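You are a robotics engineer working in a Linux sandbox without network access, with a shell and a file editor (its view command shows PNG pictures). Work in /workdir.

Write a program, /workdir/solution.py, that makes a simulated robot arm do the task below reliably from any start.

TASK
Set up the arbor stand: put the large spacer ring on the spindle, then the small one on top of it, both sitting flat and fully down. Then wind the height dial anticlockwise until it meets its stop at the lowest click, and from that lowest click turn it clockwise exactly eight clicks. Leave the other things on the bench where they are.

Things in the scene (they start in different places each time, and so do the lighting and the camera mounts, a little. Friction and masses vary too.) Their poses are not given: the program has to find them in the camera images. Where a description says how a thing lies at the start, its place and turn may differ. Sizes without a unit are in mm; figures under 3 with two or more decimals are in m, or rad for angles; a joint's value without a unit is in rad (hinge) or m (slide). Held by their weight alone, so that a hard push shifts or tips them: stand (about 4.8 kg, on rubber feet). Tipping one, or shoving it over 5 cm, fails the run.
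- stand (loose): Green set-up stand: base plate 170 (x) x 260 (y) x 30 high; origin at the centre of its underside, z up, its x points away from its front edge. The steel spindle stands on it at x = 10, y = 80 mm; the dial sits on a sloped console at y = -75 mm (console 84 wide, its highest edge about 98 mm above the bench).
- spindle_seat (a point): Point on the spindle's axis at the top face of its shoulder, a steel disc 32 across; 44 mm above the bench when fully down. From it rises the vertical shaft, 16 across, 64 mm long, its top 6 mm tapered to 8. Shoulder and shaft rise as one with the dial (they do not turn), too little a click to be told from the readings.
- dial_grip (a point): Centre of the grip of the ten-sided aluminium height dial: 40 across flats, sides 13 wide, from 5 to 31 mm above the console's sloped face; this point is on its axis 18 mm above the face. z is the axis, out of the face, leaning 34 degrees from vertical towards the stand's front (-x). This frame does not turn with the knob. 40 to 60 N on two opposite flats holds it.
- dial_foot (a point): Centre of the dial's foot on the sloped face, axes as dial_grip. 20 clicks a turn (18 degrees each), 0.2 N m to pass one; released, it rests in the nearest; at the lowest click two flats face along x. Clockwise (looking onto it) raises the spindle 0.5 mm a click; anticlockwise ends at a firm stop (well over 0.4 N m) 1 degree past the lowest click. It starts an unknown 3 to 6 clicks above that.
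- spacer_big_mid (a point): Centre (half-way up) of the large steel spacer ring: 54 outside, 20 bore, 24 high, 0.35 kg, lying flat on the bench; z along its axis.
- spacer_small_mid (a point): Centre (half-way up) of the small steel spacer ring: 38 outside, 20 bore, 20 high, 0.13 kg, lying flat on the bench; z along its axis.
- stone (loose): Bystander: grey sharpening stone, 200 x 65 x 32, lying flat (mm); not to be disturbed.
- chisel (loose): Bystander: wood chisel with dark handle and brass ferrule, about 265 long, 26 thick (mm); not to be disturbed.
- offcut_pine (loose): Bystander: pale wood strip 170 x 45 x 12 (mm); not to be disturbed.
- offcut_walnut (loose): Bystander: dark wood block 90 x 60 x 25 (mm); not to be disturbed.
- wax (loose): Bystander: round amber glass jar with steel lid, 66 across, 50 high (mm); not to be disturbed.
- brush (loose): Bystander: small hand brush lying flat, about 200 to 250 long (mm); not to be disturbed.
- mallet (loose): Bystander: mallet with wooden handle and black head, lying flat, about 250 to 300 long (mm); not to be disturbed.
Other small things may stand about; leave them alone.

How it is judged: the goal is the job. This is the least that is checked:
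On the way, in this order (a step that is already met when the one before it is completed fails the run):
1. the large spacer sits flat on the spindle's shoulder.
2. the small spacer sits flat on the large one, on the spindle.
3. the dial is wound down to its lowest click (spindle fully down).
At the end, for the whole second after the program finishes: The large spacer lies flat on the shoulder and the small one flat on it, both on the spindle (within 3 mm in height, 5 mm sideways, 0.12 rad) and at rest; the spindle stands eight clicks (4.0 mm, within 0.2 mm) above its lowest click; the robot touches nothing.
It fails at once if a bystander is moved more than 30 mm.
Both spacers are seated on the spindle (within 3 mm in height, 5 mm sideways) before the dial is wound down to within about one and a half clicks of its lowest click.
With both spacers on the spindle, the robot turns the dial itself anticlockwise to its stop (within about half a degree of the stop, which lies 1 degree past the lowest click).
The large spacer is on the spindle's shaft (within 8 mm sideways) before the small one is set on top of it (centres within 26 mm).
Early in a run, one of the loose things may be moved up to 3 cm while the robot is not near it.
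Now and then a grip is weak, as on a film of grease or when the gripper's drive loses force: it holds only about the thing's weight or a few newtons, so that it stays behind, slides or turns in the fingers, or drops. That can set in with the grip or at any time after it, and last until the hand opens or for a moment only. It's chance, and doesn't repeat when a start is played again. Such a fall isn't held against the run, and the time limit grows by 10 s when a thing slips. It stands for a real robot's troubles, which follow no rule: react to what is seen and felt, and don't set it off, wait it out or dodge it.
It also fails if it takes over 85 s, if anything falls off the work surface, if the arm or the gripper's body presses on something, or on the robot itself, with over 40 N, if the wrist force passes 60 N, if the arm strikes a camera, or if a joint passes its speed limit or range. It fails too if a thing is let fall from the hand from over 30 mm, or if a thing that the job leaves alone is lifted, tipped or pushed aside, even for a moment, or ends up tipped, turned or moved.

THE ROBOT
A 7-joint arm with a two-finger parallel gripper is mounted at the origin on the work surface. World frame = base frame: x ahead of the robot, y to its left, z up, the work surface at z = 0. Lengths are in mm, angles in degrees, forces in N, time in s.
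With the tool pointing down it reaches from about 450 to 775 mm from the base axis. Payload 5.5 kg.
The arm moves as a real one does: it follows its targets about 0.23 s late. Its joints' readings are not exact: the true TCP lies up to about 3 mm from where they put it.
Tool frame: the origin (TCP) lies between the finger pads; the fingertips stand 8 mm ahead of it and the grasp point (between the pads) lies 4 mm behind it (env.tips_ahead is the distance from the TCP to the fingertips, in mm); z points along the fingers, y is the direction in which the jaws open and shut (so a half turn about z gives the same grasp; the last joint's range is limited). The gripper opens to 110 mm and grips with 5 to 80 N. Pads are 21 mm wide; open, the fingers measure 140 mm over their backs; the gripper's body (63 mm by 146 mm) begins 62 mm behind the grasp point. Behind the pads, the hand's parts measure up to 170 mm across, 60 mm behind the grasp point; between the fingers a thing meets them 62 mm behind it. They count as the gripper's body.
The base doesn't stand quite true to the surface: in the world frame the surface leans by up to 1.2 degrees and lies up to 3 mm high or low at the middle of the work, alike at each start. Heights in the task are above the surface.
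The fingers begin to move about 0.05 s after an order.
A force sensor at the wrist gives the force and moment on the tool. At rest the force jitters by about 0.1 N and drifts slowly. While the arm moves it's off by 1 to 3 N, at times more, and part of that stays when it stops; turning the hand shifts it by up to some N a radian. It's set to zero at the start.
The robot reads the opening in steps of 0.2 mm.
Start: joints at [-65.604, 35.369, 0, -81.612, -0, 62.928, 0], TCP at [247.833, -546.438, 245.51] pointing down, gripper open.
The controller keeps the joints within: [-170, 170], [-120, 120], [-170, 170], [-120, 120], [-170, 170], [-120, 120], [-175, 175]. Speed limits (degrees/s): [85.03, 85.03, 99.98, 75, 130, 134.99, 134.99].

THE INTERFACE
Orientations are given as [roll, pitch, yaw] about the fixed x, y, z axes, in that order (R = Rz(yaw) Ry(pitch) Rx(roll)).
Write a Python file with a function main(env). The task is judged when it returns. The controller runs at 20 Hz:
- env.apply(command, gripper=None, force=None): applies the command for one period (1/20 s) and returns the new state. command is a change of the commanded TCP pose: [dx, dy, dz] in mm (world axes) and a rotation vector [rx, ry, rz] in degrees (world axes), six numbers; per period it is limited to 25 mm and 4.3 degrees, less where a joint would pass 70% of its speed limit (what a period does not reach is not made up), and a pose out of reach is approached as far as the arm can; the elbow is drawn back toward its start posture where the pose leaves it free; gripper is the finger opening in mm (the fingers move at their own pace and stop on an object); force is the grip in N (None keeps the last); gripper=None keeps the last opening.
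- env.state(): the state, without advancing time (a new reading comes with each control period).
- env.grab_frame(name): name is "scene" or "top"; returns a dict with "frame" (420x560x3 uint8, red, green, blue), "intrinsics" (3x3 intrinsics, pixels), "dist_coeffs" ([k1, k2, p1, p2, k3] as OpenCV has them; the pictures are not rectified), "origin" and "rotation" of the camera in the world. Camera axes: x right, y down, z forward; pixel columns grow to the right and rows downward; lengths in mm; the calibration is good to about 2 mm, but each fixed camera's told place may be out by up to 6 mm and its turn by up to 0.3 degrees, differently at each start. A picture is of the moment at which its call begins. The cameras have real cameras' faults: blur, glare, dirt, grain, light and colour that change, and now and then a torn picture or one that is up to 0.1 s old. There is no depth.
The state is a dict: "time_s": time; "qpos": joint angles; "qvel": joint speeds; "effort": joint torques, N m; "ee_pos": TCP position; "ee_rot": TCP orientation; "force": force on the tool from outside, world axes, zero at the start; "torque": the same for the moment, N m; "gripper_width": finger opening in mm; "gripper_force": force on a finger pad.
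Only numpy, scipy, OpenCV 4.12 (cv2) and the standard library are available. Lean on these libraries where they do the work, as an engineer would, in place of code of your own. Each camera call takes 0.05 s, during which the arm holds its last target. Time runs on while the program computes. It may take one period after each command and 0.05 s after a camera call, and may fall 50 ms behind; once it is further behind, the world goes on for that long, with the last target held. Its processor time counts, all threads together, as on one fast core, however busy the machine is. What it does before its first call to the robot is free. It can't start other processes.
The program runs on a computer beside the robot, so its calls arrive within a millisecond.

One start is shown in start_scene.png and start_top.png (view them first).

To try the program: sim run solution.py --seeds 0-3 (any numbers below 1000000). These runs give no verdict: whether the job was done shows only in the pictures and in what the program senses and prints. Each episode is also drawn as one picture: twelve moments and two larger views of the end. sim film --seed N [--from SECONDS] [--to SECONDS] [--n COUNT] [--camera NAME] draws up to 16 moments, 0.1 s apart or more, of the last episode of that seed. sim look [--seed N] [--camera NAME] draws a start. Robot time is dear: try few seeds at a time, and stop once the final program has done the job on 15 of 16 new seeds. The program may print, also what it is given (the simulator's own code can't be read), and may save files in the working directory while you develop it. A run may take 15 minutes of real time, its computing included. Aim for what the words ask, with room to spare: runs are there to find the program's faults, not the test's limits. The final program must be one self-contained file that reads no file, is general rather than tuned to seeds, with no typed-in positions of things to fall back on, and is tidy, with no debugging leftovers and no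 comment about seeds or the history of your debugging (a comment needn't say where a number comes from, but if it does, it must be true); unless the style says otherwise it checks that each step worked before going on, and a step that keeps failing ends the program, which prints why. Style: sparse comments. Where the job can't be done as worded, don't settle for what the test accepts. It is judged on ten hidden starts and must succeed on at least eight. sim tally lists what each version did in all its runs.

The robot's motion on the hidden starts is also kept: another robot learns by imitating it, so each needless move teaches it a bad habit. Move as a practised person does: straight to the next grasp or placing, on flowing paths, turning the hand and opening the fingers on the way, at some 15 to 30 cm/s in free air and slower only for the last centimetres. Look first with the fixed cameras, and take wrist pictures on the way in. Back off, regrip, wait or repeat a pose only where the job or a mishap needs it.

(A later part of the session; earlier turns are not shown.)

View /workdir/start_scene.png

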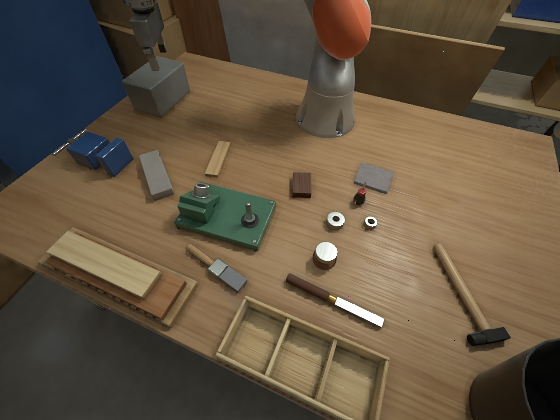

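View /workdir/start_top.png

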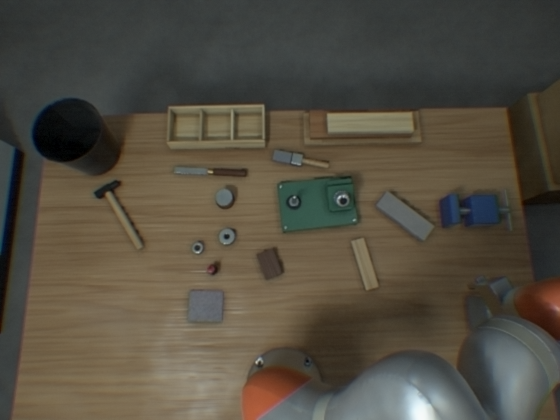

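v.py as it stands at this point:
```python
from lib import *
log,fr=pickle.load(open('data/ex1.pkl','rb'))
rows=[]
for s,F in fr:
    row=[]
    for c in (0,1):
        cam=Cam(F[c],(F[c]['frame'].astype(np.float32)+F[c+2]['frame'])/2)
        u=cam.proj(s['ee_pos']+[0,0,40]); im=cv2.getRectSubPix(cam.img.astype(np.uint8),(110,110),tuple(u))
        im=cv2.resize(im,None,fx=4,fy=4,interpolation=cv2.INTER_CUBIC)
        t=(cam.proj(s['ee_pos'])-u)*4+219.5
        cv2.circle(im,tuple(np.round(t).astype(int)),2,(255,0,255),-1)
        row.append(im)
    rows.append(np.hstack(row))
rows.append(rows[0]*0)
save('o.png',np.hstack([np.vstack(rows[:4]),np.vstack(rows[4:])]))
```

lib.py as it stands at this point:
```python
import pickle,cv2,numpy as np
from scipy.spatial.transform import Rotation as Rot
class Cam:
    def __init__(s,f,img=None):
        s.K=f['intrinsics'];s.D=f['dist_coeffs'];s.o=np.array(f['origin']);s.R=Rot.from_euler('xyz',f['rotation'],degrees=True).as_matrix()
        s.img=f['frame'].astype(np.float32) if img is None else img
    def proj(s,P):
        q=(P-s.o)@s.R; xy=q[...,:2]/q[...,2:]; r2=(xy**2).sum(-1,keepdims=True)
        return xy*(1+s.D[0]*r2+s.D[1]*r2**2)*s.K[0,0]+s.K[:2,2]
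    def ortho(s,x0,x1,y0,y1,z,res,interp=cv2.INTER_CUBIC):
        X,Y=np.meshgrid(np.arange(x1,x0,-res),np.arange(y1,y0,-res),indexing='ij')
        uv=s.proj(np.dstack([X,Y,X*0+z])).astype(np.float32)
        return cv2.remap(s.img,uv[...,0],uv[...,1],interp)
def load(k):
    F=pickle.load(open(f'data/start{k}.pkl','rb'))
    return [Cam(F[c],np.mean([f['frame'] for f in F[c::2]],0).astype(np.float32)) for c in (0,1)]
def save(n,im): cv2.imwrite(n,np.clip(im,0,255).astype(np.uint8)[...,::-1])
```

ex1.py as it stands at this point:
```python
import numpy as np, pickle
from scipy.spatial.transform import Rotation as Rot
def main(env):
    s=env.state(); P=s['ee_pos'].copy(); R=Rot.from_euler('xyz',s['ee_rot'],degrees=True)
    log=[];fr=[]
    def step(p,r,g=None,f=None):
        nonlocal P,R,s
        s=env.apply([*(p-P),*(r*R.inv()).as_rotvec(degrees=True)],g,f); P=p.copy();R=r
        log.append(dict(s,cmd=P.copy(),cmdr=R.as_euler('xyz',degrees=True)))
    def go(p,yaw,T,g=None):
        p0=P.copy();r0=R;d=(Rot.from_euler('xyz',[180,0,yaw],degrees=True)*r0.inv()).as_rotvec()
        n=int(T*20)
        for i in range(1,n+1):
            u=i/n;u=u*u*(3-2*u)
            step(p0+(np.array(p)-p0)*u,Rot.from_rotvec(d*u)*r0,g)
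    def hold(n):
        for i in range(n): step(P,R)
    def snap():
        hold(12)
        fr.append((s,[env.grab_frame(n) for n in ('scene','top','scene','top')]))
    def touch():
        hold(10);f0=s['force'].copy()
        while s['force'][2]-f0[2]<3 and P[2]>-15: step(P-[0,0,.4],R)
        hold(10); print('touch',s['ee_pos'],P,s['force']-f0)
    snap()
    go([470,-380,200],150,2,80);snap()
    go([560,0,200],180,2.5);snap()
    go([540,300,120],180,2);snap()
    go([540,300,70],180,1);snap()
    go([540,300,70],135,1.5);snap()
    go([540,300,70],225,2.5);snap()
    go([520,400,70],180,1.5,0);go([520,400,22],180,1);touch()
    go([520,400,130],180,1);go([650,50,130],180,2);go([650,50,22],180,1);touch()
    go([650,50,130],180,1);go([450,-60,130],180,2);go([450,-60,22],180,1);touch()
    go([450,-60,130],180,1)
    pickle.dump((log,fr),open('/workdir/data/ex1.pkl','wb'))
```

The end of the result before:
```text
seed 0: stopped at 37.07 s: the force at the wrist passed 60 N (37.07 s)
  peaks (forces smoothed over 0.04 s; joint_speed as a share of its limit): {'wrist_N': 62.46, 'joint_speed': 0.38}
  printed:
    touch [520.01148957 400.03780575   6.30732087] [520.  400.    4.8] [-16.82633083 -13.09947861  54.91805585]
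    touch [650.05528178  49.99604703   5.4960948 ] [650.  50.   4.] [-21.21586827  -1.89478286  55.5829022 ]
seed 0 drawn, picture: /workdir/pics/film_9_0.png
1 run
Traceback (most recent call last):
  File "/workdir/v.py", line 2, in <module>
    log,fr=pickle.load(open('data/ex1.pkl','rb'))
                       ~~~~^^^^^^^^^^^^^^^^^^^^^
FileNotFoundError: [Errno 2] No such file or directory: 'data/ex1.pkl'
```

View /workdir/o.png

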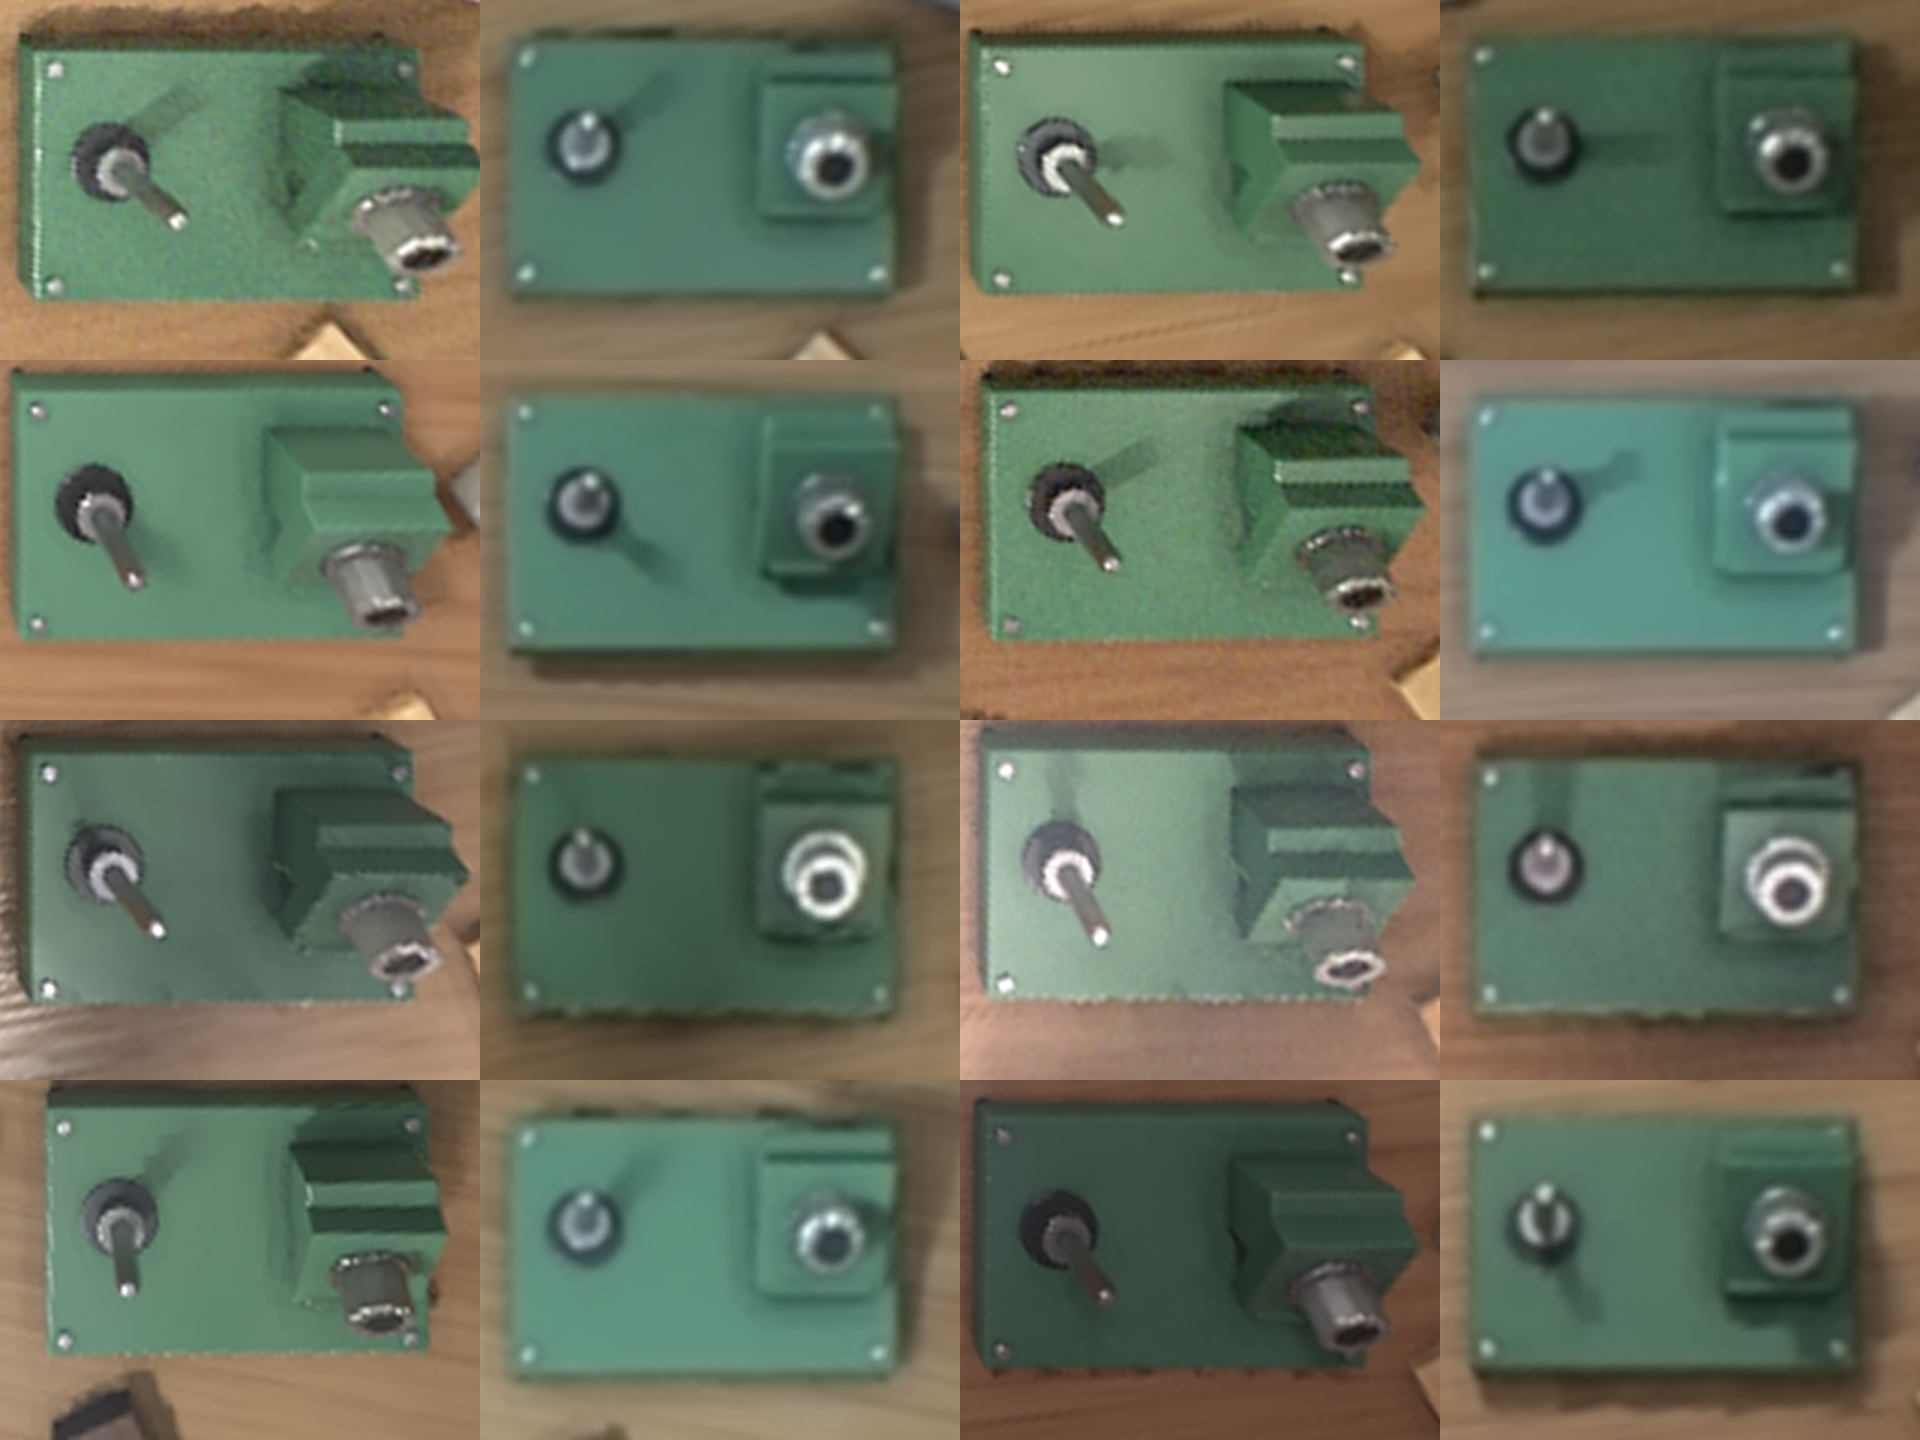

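```bash
cd /workdir; python3 - <<'E'
t=open('ex1.py').read()
t=t.replace("""P[2]>-15: step(P-[0,0,.4],R)
        hold(10); print('touch',s['ee_pos'],P,s['force']-f0)""","""P[2]>-15: step(P-[0,0,.12],R)
        print('touch',s['ee_pos'],P,s['force']-f0)
        step(s['ee_pos']+[0,0,.3],R);hold(10)
        pickle.dump((log,fr),open('/workdir/data/ex1.pkl','wb'))""").replace(",22]",",14]")
open('ex1.py','w').write(t)
E
sim run ex1.py --seeds 0; python3 v.py
```

View /workdir/o.png

```text
seed 0: ran (44.3 s)
  peaks (forces smoothed over 0.04 s; joint_speed as a share of its limit): {'wrist_N': 14.82, 'joint_speed': 0.38}
  printed:
    touch [519.97820782 399.99669422   6.63775412] [520.   400.     6.08] [-1.37982562 -1.02696942  5.38811954]
    touch [649.97441521  50.03483993   5.84514805] [650.    50.     5.24] [-1.84027707 -0.23779263  6.25833747]
    touch [449.98370862 -59.94511351   4.23880219] [450.   -60.     3.68] [-1.44860402  0.22722808  8.49018529]
seed 0 drawn, picture: /workdir/pics/film_10_0.png
1 run
```

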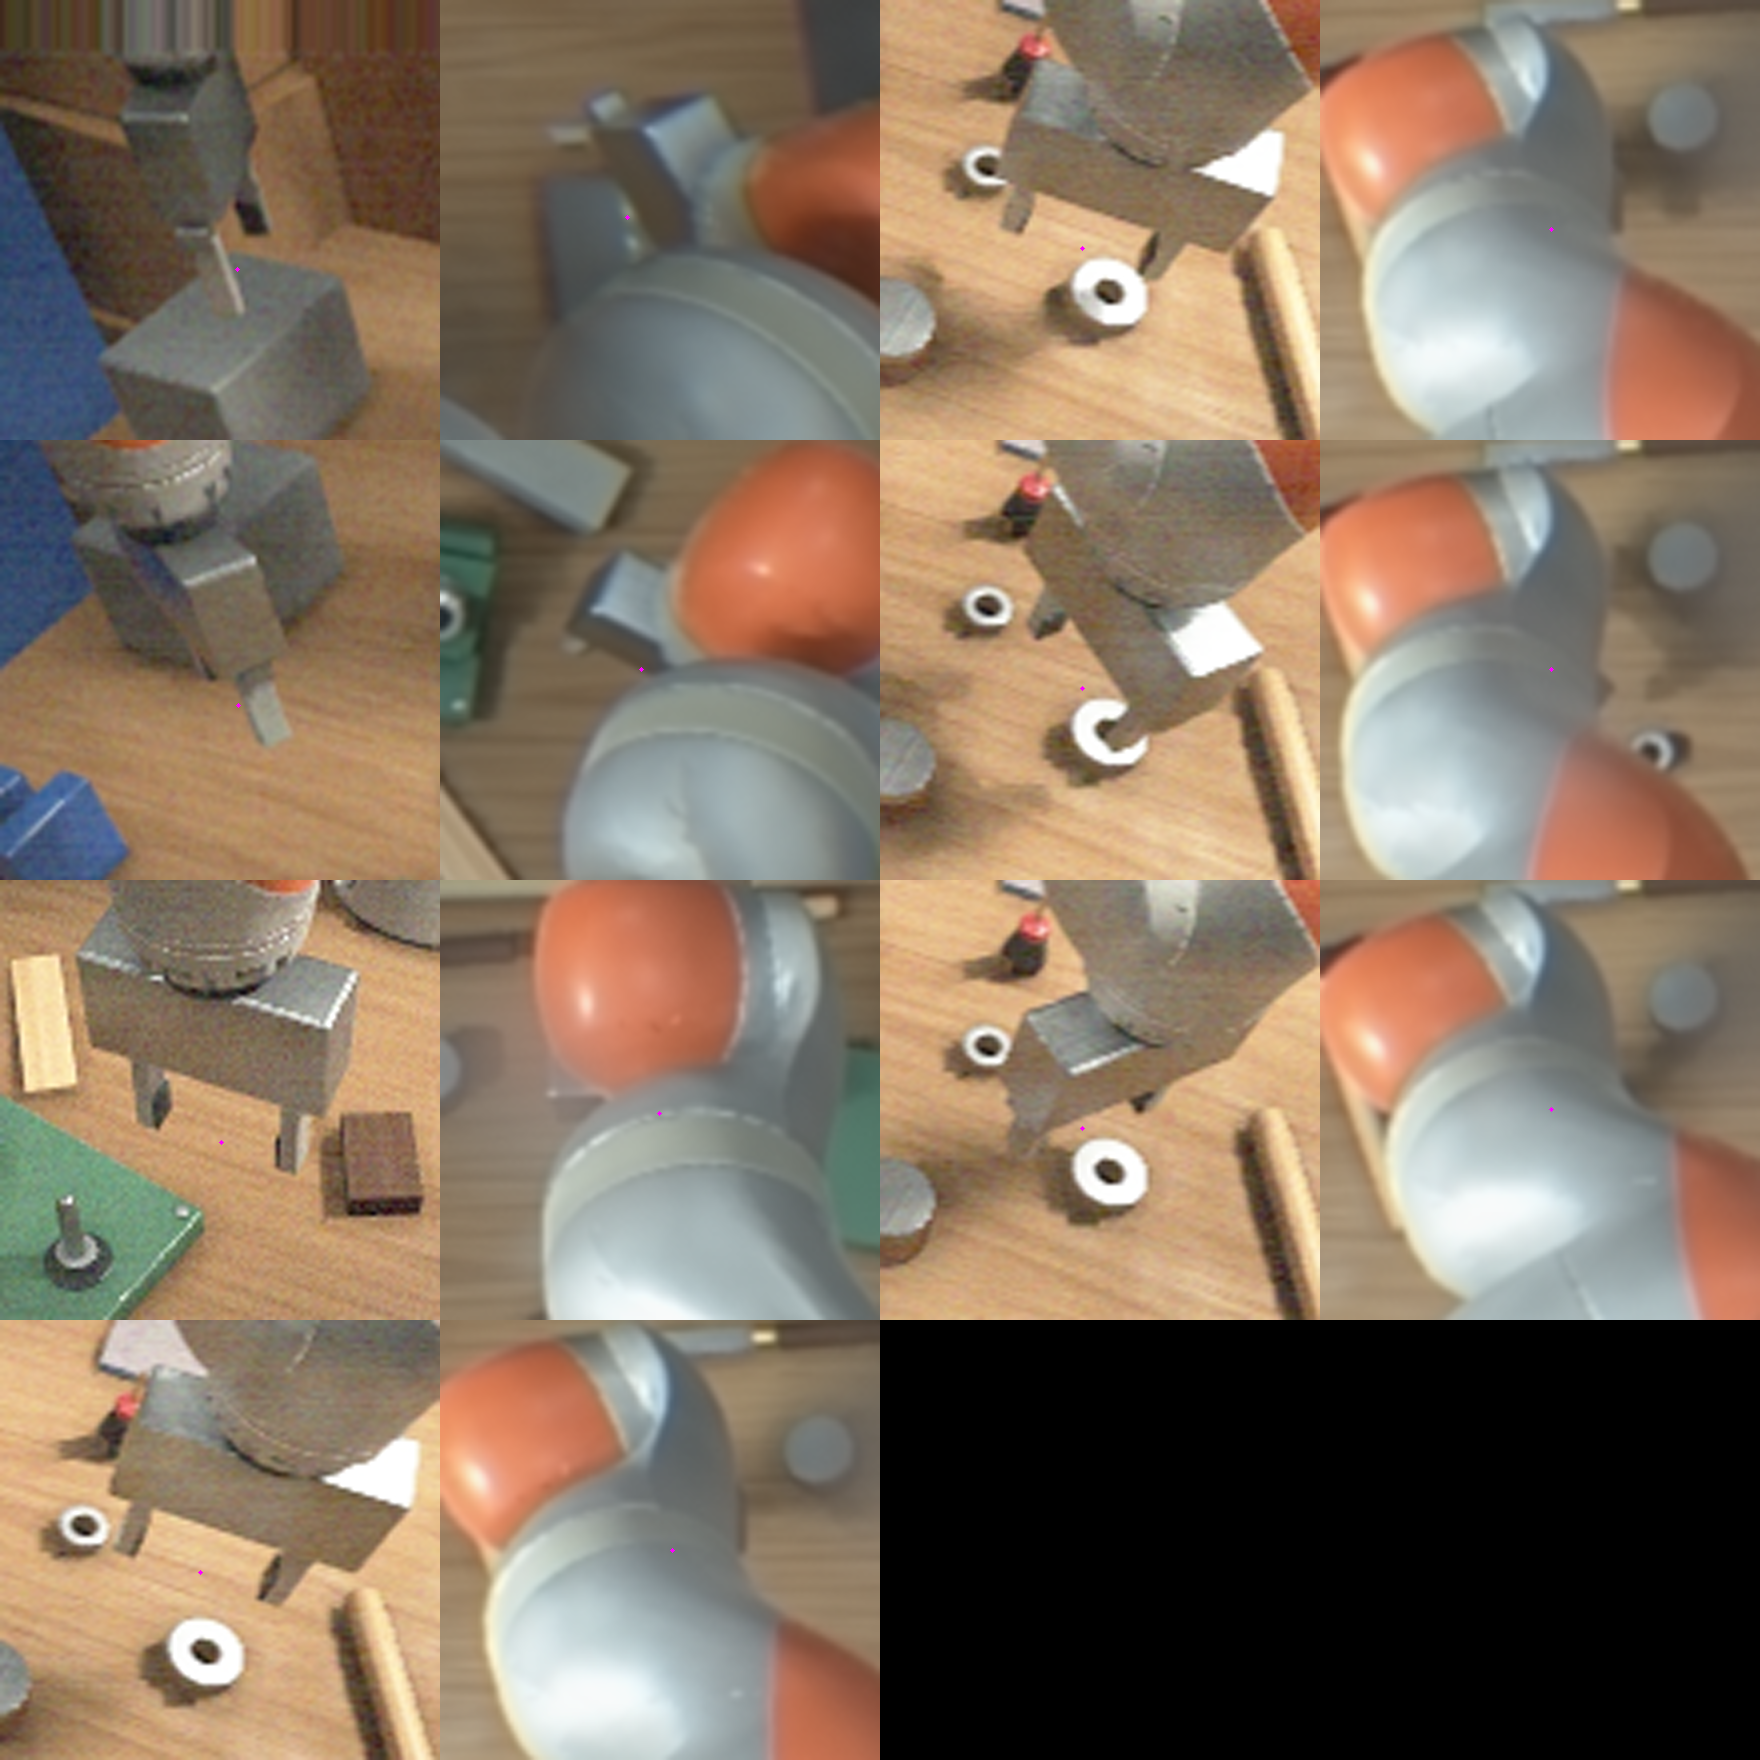

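```bash
cd /workdir; cat > v.py <<'E'
from lib import *
import itertools
log,fr=pickle.load(open('data/ex1.pkl','rb'))
def edges(lo,hi):
    C=list(itertools.product(*zip(lo,hi)))
    return [(np.array(a,float),np.array(b,float)) for a,b in itertools.combinations(C,2) if sum(x!=y for x,y in zip(a,b))==1]
ims=[]
for s,F in fr[1:]:
    cam=Cam(F[0],(F[0]['frame'].astype(np.float32)+F[2]['frame'])/2)
    u=cam.proj(s['ee_pos']+[0,0,60]); im=cv2.getRectSubPix(cam.img.astype(np.uint8),(100,100),tuple(u))
    im=cv2.resize(im,None,fx=6,fy=6,interpolation=cv2.INTER_CUBIC)
    R=Rot.from_euler('xyz',s['ee_rot'],degrees=True).as_matrix(); w=s['gripper_width']/2
    for a,b in edges((-31.5,-73,-138),(31.5,73,-66))+edges((-10.5,w,-66),(10.5,w+15,8))+edges((-10.5,-w-15,-66),(10.5,-w,8)):
        t=(cam.proj(np.array([a,b])@R.T+s['ee_pos'])-u)*6+299.5
        cv2.line(im,*[tuple(np.round(x).astype(int)) for x in t],(255,0,255),1)
    ims.append(im)
save('o.png',np.vstack([np.hstack(ims[:3]),np.hstack(ims[3:])]))
np.set_printoptions(precision=3,suppress=True,linewidth=200)
for l in log[-24:]: print(round(l['time_s'],2),l['cmd'][2].round(2),l['ee_pos'],l['force'],l['torque'])
for l in log[12:140:3]: print(round(l['time_s'],2),l['cmd'],l['ee_pos'],l['force'],l['torque'],l['gripper_width'])
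for s,F in fr: print(s['force'],s['torque'],s['qpos'])
T=np.array([l['time_s'] for l in log]);C=np.array([l['cmd'] for l in log]);P=np.array([l['ee_pos'] for l in log])
tt=np.round(T/.05).astype(int); full=np.arange(tt[0],tt[-1]+1); Cf=C[np.searchsorted(tt,full,side='right')-1]
A=[];b=[]
for i,k in enumerate(tt-tt[0]):
    if k>16: A.append((Cf[k-15:k+1][::-1]-Cf[k]).T[:,1:]);b.append(P[i]-Cf[k])
from scipy.optimize import nnls
h,r=nnls(np.vstack(A),np.hstack(b));print(1-h.sum(),h,r/np.sqrt(len(b)))
E
python3 v.py
```

View /workdir/o.png

```text
41.85 4.54 [449.986 -59.922   4.458] [-1.497 -0.222  0.045] [-0.007  0.049 -0.012]
41.9 4.54 [449.976 -59.94    4.485] [-1.305 -0.38   0.277] [-0.009  0.049 -0.015]
41.95 4.54 [449.963 -59.949   4.497] [-1.289 -0.33   0.181] [-0.01   0.048 -0.009]
42.0 4.54 [449.938 -59.926   4.486] [-1.259 -0.233  0.211] [-0.005  0.045 -0.013]
42.05 5.45 [449.972 -59.94    4.506] [-1.244 -0.209  0.044] [-0.002  0.042 -0.018]
42.1 8.05 [449.934 -59.923   4.555] [-1.311 -0.27  -0.107] [-0.005  0.044 -0.013]
42.15 12.16 [449.961 -59.913   4.937] [-1.147 -0.263 -0.486] [-0.003  0.042 -0.013]
42.2 17.59 [449.924 -59.922   5.87 ] [-0.935  0.072 -0.742] [-0.01   0.037 -0.013]
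42.25 24.14 [449.876 -59.915   7.648] [-0.485 -0.577 -0.568] [-0.016  0.048 -0.012]
42.3 31.64 [449.877 -59.907  10.413] [-0.684 -0.845 -0.977] [-0.011  0.053 -0.013]
42.35 39.89 [449.852 -59.9    14.252] [-0.875 -0.696 -1.61 ] [-0.017  0.06  -0.009]
42.4 48.7 [449.945 -59.925  19.16 ] [-1.494 -0.317 -1.026] [-0.008  0.042 -0.009]
42.45 57.89 [450.062 -59.926  25.032] [-1.722 -0.839 -1.316] [-0.007  0.045 -0.011]
42.5 67.27 [450.141 -59.963  31.757] [-1.891 -1.308 -0.687] [-0.018  0.052 -0.007]
42.55 76.65 [450.232 -59.994  39.208] [-1.898 -0.672 -0.53 ] [-0.005  0.051 -0.013]
42.6 85.84 [450.34  -59.973  47.245] [-1.276 -0.62  -0.289] [-0.012  0.043 -0.014]
42.65 94.65 [450.46  -59.999  55.695] [-0.666 -1.408 -0.041] [-0.005  0.054 -0.015]
42.7 102.9 [450.474 -60.023  64.345] [-0.782 -0.159  0.227] [-0.016  0.045 -0.012]
42.75 110.4 [450.512 -60.026  73.081] [-1.341 -0.276 -0.324] [-0.016  0.046 -0.01 ]
42.8 116.95 [450.58  -60.052  81.73 ] [-0.695 -0.283  0.477] [-0.005  0.05  -0.013]
42.85 122.38 [450.595 -60.047  90.034] [-0.817  0.202  0.139] [-0.006  0.055 -0.012]
42.9 126.49 [450.564 -60.071  97.853] [-1.239  0.44  -0.168] [-0.011  0.045 -0.008]
42.95 129.09 [450.546 -60.043 105.012] [-1.307  0.258  0.271] [-0.008  0.05  -0.013]
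43.0 130.0 [450.483 -59.984 111.306] [-0.927 -0.161  1.41 ] [-0.01   0.047 -0.013]
0.85 [ 248.262 -546.147  245.438] [ 247.844 -546.433  245.512] [-0.022 -0.02   0.052] [ 0.001  0.005 -0.006] 110.432
1.0 [ 254.073 -541.794  244.247] [ 248.429 -545.994  245.385] [-0.303 -0.23  -0.192] [-0.012  0.024  0.002] 82.88
1.15 [ 265.881 -532.945  241.827] [ 252.472 -542.97   244.547] [-0.371 -0.339 -0.001] [-0.029  0.033 -0.   ] 80.192
1.3 [ 282.563 -520.446  238.409] [ 261.711 -536.109  242.644] [-1.612 -0.516 -0.104] [-0.015  0.046 -0.004] 79.968
1.45 [ 302.994 -505.137  234.222] [ 276.02  -525.58   239.713] [-0.687 -1.19   0.01 ] [-0.024  0.035 -0.002] 79.968
1.6 [ 326.048 -487.862  229.498] [ 294.538 -511.907  235.979] [-0.545  0.631  0.365] [-0.009  0.032 -0.003] 79.968
1.75 [ 350.603 -469.464  224.466] [ 316.029 -495.952  231.568] [-0.624  0.636 -0.282] [-0.005  0.025 -0.003] 79.968
1.9 [ 375.532 -450.785  219.358] [ 339.663 -478.407  226.729] [-0.051 -0.276 -0.025] [-0.008  0.02  -0.002] 79.968
2.05 [ 399.711 -432.667  214.403] [ 364.1   -460.143  221.764] [0.774 0.282 0.177] [ 0.001  0.015 -0.004] 79.968
2.2 [ 422.016 -415.954  209.833] [ 388.333 -442.     216.805] [-1.58  -0.348  0.167] [ 0.015  0.017 -0.003] 79.968
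2.35 [ 441.322 -401.488  205.877] [ 411.188 -424.774  212.104] [-0.314  0.313 -0.573] [ 0.012  0.002 -0.005] 79.968
2.5 [ 456.505 -390.112  202.765] [ 431.477 -409.421  207.93 ] [-0.847  0.155 -0.537] [ 0.02  -0.001 -0.005] 79.968
2.65 [ 466.439 -382.668  200.73 ] [ 448.301 -396.659  204.511] [-0.002  0.248  0.016] [ 0.021 -0.001  0.001] 79.968
2.8 [ 470. -380.  200.] [ 460.332 -387.417  201.996] [ 0.279  0.394 -0.892] [ 0.024 -0.009 -0.003] 79.968
2.95 [ 470. -380.  200.] [ 466.785 -382.447  200.646] [-0.093  0.399  0.167] [ 0.024 -0.006  0.004] 79.968
3.1 [ 470. -380.  200.] [ 469.023 -380.73   200.171] [-0.383  0.399 -0.083] [ 0.008  0.016 -0.004] 79.968
3.25 [ 470. -380.  200.] [ 469.693 -380.199  200.021] [-0.679 -0.159  0.   ] [ 0.001  0.016 -0.012] 79.968
3.4 [ 470. -380.  200.] [ 469.884 -380.06   200.011] [-0.831 -0.136 -0.007] [ 0.005  0.019 -0.004] 79.968
3.75 [ 470.933 -376.06   200.   ] [ 470.    -379.79   199.969] [-0.907 -0.333 -0.249] [-0.013  0.039 -0.008] 79.968
3.9 [ 473.577 -364.897  200.   ] [ 470.705 -376.912  200.   ] [-0.896 -0.99  -0.482] [-0.037  0.035 -0.006] 79.968
4.05 [ 477.698 -347.496  200.   ] [ 472.704 -368.556  199.97 ] [-0.848 -0.736  0.097] [-0.034  0.039 -0.007] 79.968
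4.2 [ 483.064 -324.842  200.   ] [ 476.262 -354.14   199.996] [-0.438 -1.354  0.579] [-0.038  0.035 -0.008] 79.968
4.35 [ 489.44 -297.92  200.  ] [ 481.145 -334.182  200.009] [-0.92  -1.249 -0.801] [-0.038  0.04  -0.004] 79.968
4.5 [ 496.594 -267.715  200.   ] [ 487.175 -309.579  200.022] [-0.977 -0.488 -0.624] [-0.033  0.041 -0.008] 79.968
4.65 [ 504.292 -235.211  200.   ] [ 494.03 -281.24  200.  ] [-0.445 -0.633 -0.407] [-0.024  0.038 -0.004] 79.968
4.8 [ 512.301 -201.394  200.   ] [ 501.556 -250.136  200.039] [-1.542 -0.997 -0.64 ] [-0.01   0.036 -0.007] 79.968
4.95 [ 520.388 -167.249  200.   ] [ 509.432 -217.198  199.998] [-0.639 -0.227  0.043] [-0.007  0.034 -0.003] 79.968
5.1 [ 528.32 -133.76  200.  ] [ 517.447 -183.531  199.989] [-2.366 -0.075 -1.274] [-0.002  0.04  -0.013] 79.968
5.25 [ 535.863 -101.913  200.   ] [ 525.405 -150.026  200.015] [-1.098 -2.004  0.574] [-0.007  0.042 -0.009] 79.968
5.4 [542.783 -72.692 200.   ] [ 532.959 -117.712  199.996] [-1.996  0.641 -1.326] [ 0.009  0.035 -0.01 ] 79.968
5.55 [548.849 -47.084 200.   ] [540.016 -87.519 200.003] [-1.255  0.358  1.226] [ 0.02   0.042 -0.01 ] 79.968
5.7 [553.825 -26.071 200.   ] [546.297 -60.446 199.983] [-1.146 -0.461  0.708] [ 0.018  0.034 -0.009] 79.968
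5.85 [557.48 -10.64 200.  ] [551.552 -37.498 199.99 ] [-0.939 -0.33  -0.224] [ 0.029  0.037 -0.011] 79.968
6.0 [559.58   -1.775 200.   ] [555.626 -19.646 199.986] [-0.411  0.717  0.549] [ 0.036  0.04  -0.014] 79.968
6.15 [560.   0. 200.] [558.253  -7.843 199.967] [-1.39   0.327  0.342] [ 0.035  0.036 -0.01 ] 79.968
6.3 [560.   0. 200.] [559.432  -2.464 199.999] [-1.597 -0.497 -0.05 ] [ 0.016  0.043 -0.007] 79.968
6.45 [560.   0. 200.] [559.792  -0.703 199.973] [-1.318 -0.316 -0.074] [ 0.001  0.047 -0.009] 79.968
6.6 [560.   0. 200.] [559.943  -0.178 199.979] [-1.386 -0.558  0.045] [-0.006  0.046 -0.012] 79.968
6.95 [559.963   0.553 199.852] [560.      0.053 199.997] [-1.42  -0.412  0.113] [-0.008  0.046 -0.011] 79.968
7.1 [559.44   8.4  197.76] [559.961   0.815 199.763] [-1.285 -0.8    0.374] [-0.039  0.047 -0.015] 79.968
7.25 [558.377  24.347 193.507] [559.606   6.332 198.295] [-1.434 -0.996 -0.322] [-0.061  0.045 -0.012] 79.968
7.4 [556.875  46.875 187.5  ] [558.882  18.727 194.987] [-1.459 -0.949  0.973] [-0.062  0.045 -0.009] 79.968
7.55 [555.036  74.466 180.142] [557.769  37.941 189.887] [-0.603 -0.856 -0.074] [-0.05   0.045 -0.011] 79.968
[-0.027 -0.067  0.027] [-0.003  0.005 -0.001] [-65.602  35.369  -0.001 -81.611   0.     62.927  -0.001]
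[-0.831 -0.136 -0.007] [ 0.005  0.019 -0.004] [-42.995  39.156   6.142 -82.784  -4.557  58.307  -5.814]
[-1.268 -0.452  0.073] [-0.009  0.05  -0.015] [ -5.671  34.199   7.946 -91.618  -5.474  54.574   4.097]
[-1.42  -0.549 -0.006] [-0.01   0.047 -0.015] [ 26.859  46.946   3.412 -82.057  -3.201  51.097  31.198]
[-1.431 -0.511  0.007] [-0.007  0.054 -0.007] [ 27.937  51.457   1.745 -82.23   -1.886  46.348  30.325]
[-0.743  0.031  0.123] [ 0.008  0.032 -0.   ] [ 33.047  51.619  -6.23  -82.232   6.741  46.514  69.49 ]
[-1.414 -1.283  0.057] [-0.034  0.053 -0.024] [ 22.761  51.876   9.843 -82.231 -10.633  46.81   -8.783]
-0.012756322965341571 [0.096 0.168 0.178 0.186 0.116 0.097 0.039 0.052 0.022 0.039 0.    0.    0.    0.    0.019] 0.29861542292230825
```

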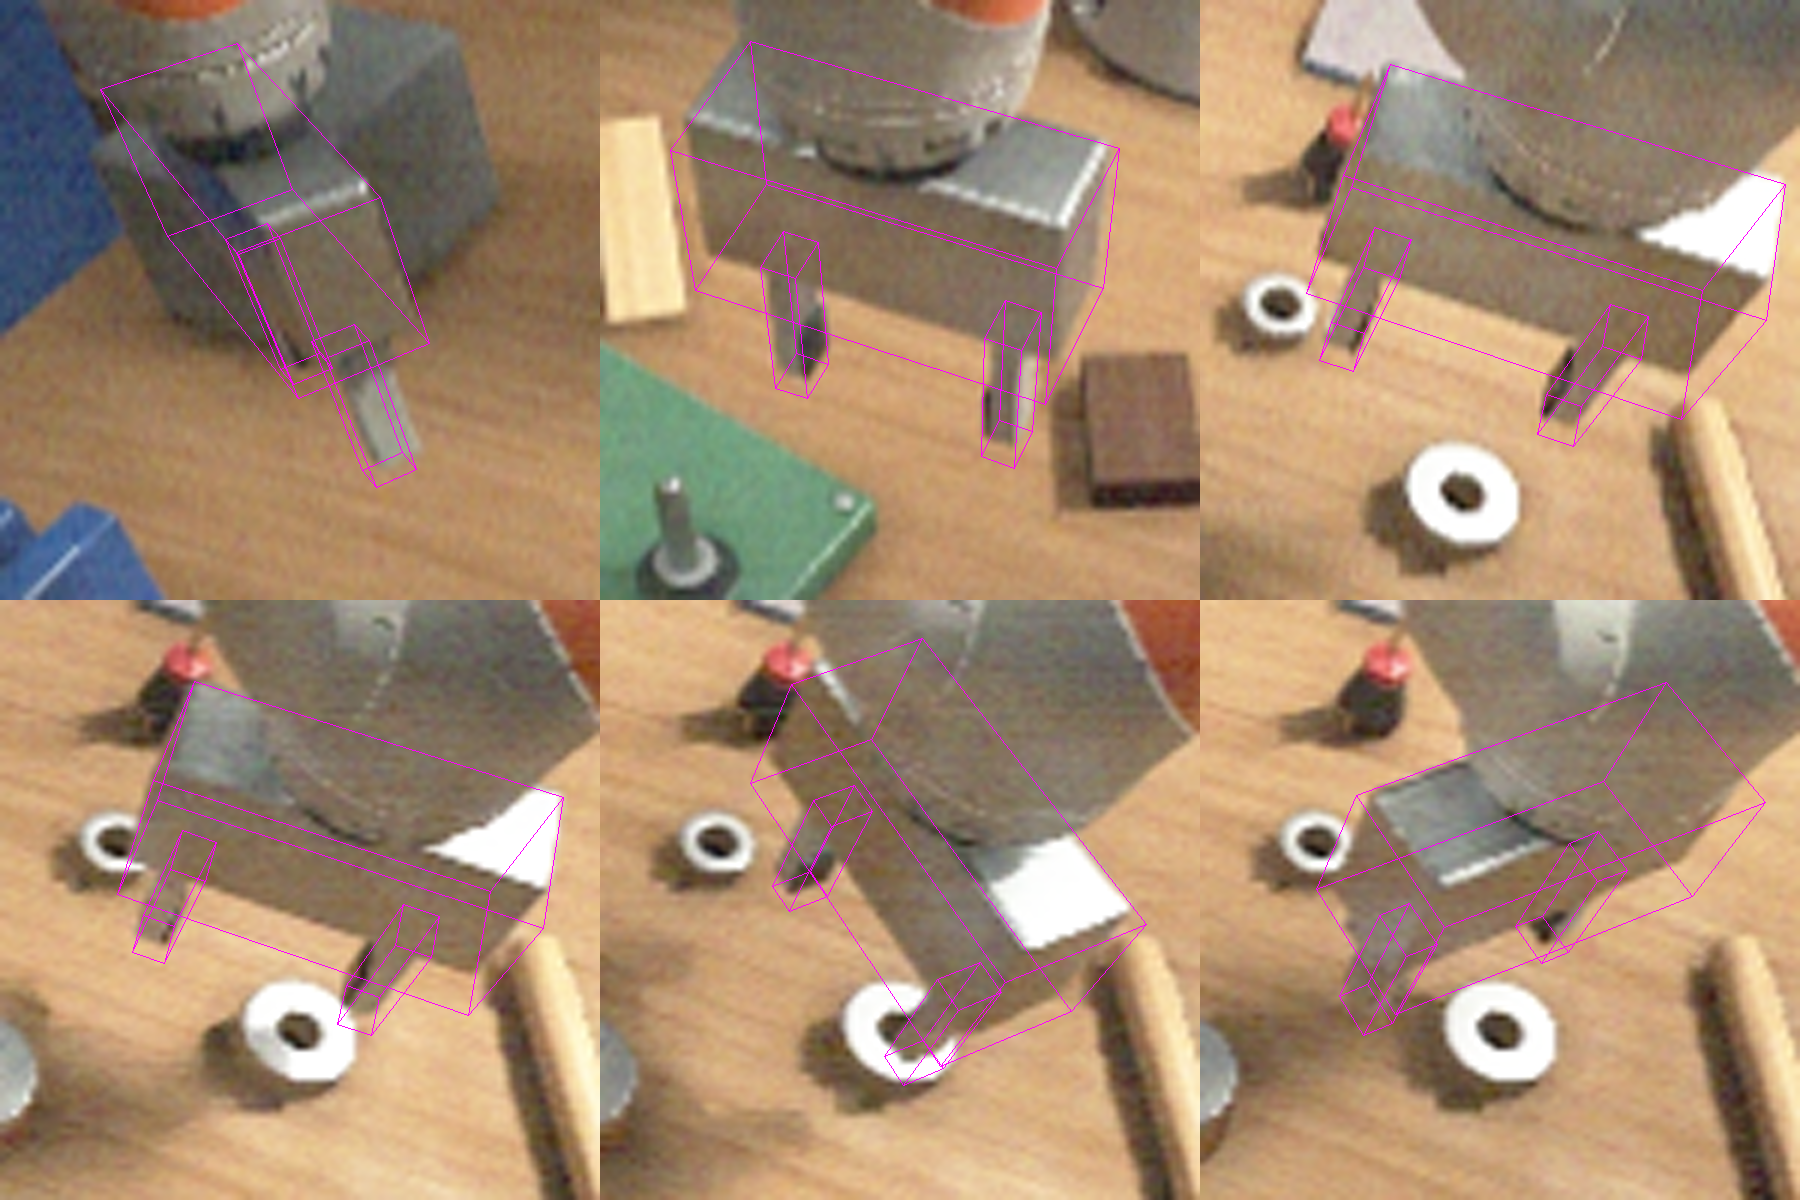

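```bash
cd /workdir; cat > v.py <<'E'
from lib import *
import itertools
from scipy.optimize import minimize,least_squares
from scipy import signal
np.set_printoptions(precision=3,suppress=True,linewidth=200)
log,fr=pickle.load(open('data/ex1.pkl','rb'))
T=np.array([l['time_s'] for l in log]);C=np.array([l['cmd'] for l in log]);P=np.array([l['ee_pos'] for l in log])
tt=np.round(T/.05).astype(int); full=np.arange(tt[0],tt[-1]+1); Cf=C[np.searchsorted(tt,full,side='right')-1]
def sim(p):
    x=Cf-Cf[0]; a1,a2,b1,b2=p
    b=np.array([0,b1,b2,1+a1+a2-b1-b2])
    return (signal.lfilter(b,[1,a1,a2],x,axis=0)+Cf[0])[tt-tt[0]]
r=least_squares(lambda p:(sim(p)-P).ravel(),[-1.1,.3,.1,.1],loss='soft_l1',f_scale=.1);print(r.x,np.roots([1,*r.x[:2]]),np.std(r.fun),1+r.x[0]+r.x[1]-r.x[2]-r.x[3])
for l in log[-42:-28]: print(round(l['time_s'],2),l['cmd'][2].round(2),l['ee_pos'],l['force'],l['torque'])

def box_edges(lo,hi,eye):
    lo,hi=np.array(lo,float),np.array(hi,float);out=[]
    for ax in range(3):
        i,j=[a for a in range(3) if a!=ax]
        for si,sj in itertools.product((0,1),(0,1)):
            vi=eye[i]>hi[i] if si else eye[i]<lo[i]; vj=eye[j]>hi[j] if sj else eye[j]<lo[j]
            if vi or vj:
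                a=lo.copy();a[i]=(lo,hi)[si][i];a[j]=(lo,hi)[sj][j];b=a.copy();b[ax]=hi[ax]
                n=max(1,int(round((hi[ax]-lo[ax])/20)));t=np.linspace(0,1,n+1)[:,None];q=a+(b-a)*t
                out+=list(zip(q[:-1],q[1:]))
    return out
def model(p,w,eye):
    hx,hy,zt,zb,fx,ft,tip,w0=p; w=w+w0
    return np.array(box_edges((-hx,-hy,zt),(hx,hy,zb),eye)+box_edges((-fx,w,-28),(fx,w+ft,tip),eye)+box_edges((-fx,-w-ft,-28),(fx,-w,tip),eye))
def score(img,uv):
    d=uv[:,1]-uv[:,0];L=np.linalg.norm(d,axis=1);n=d[:,::-1]*[1,-1]/L[:,None]
    p=uv[:,:1]+d[:,None]*np.linspace(.1,.9,7)[:,None]
    from scipy.ndimage import map_coordinates as mc
    g=np.stack([mc(img[...,c],(p+.6*n[:,None])[...,::-1].reshape(-1,2).T,order=1)-mc(img[...,c],(p-.6*n[:,None])[...,::-1].reshape(-1,2).T,order=1) for c in range(3)],-1).reshape(len(p),7,3).mean(1)
    return np.sqrt(np.linalg.norm(g,axis=1)).sum()
D=[]
for s,F in fr[2:]:
    cam=Cam(F[0],cv2.GaussianBlur((F[0]['frame'].astype(np.float32)+F[2]['frame'])/2,(0,0),.7))
    R=Rot.from_euler('xyz',s['ee_rot'],degrees=True).as_matrix()
    D.append((cam,R,s['ee_pos'],s['gripper_width']/2,(cam.o-s['ee_pos'])@R))
def f(x): return -sum(score(c.img,c.proj(model(x[:8],w,e)@R.T+p+x[8:11])) for c,R,p,w,e in D)
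best=None
for k in range(4):
    x0=np.array([25,72,-138,-68,10.5,14,8,0,-4,1,2.])+np.random.randn(11)*.8
    r=minimize(f,x0,method='Powell',bounds=[(20,32),(65,75),(-148,-128),(-75,-60),(8,13),(10,18),(7.9,8.1),(-2,2),(-10,10),(-10,10),(-10,10)],options=dict(xtol=.1,ftol=1e-4));print(r.x,r.fun)
    if best is None or r.fun<best.fun: best=r
x=best.x;ims=[]
for cam,R,p,w,e in D:
    u=cam.proj(p+[0,0,60]); im=cv2.getRectSubPix(cam.img.astype(np.uint8),(100,100),tuple(u))
    im=cv2.resize(im,None,fx=6,fy=6,interpolation=cv2.INTER_CUBIC)
    for t in (cam.proj(model(x[:8],w,e)@R.T+p+x[8:11])-u)*6+299.5:
        cv2.line(im,*[tuple(np.round(x).astype(int)) for x in t],(255,0,255),1)
    ims.append(im)
save('o.png',np.vstack([np.hstack(ims[:3]),np.hstack(ims[3:]+[im*0])]))
E
python3 v.py
```

View /workdir/o.png

```text
[-1.092  0.285  0.06   0.122] [0.66  0.432] 0.16837748388432397 0.0104122182872603
40.95 4.88 [449.939 -59.984   5.384] [-1.485 -0.323  0.134] [-0.003  0.055 -0.011]
41.0 4.76 [449.931 -59.968   5.258] [-1.482 -0.219  0.143] [-0.007  0.051 -0.003]
41.05 4.64 [449.984 -59.984   5.156] [-1.391 -0.333  0.232] [-0.007  0.046 -0.013]
41.1 4.52 [449.96  -59.972   5.039] [-1.484 -0.263  0.397] [-0.011  0.048 -0.013]
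41.15 4.4 [449.994 -59.978   4.938] [-1.49  -0.166  0.359] [-0.01   0.049 -0.02 ]
41.2 4.28 [449.961 -59.962   4.784] [-1.372 -0.199  0.221] [-0.005  0.051 -0.015]
41.25 4.16 [449.952 -60.007   4.676] [-1.318 -0.277  0.038] [-0.006  0.043 -0.013]
41.3 4.04 [449.996 -59.998   4.566] [-1.216 -0.21   0.126] [-0.002  0.047 -0.004]
41.35 3.92 [449.987 -59.964   4.441] [-1.253 -0.3    0.068] [-0.005  0.043 -0.007]
41.4 3.8 [449.995 -59.978   4.327] [-1.334 -0.383  0.666] [ 0.     0.049 -0.013]
41.45 3.68 [449.984 -59.945   4.239] [-2.794 -0.244  8.604] [ 0.092  0.321 -0.001]
41.5 4.54 [449.981 -60.001   4.179] [-4.474  0.033 15.613] [0.175 0.599 0.008]
41.55 4.54 [450.004 -59.978   4.212] [-4.414 -0.05  14.511] [0.139 0.588 0.001]
41.6 4.54 [449.966 -59.983   4.259] [-3.195 -0.212  7.708] [0.062 0.396 0.004]
[  23.973   72.639 -142.422  -72.14     8.586   14.595    7.943   -0.249   -5.366   -2.045    1.324] -1741.0425
[  24.024   72.7   -142.695  -72.416    8.729   14.184    7.943   -0.075   -5.977   -1.934    0.432] -1738.3451
[  24.009   72.567 -142.593  -72.383    8.448   14.523    7.943   -0.384   -5.029   -2.072    1.534] -1737.0427
[  23.352   72.531 -142.659  -72.648    8.064   15.149    7.943   -0.53    -5.245   -1.97     0.542] -1753.3289
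/workdir/v.py:45: OptimizeWarning: Initial guess is not within the specified bounds
  r=minimize(f,x0,method='Powell',bounds=[(20,32),(65,75),(-148,-128),(-75,-60),(8,13),(10,18),(7.9,8.1),(-2,2),(-10,10),(-10,10),(-10,10)],options=dict(xtol=.1,ftol=1e-4));print(r.x,r.fun)
```

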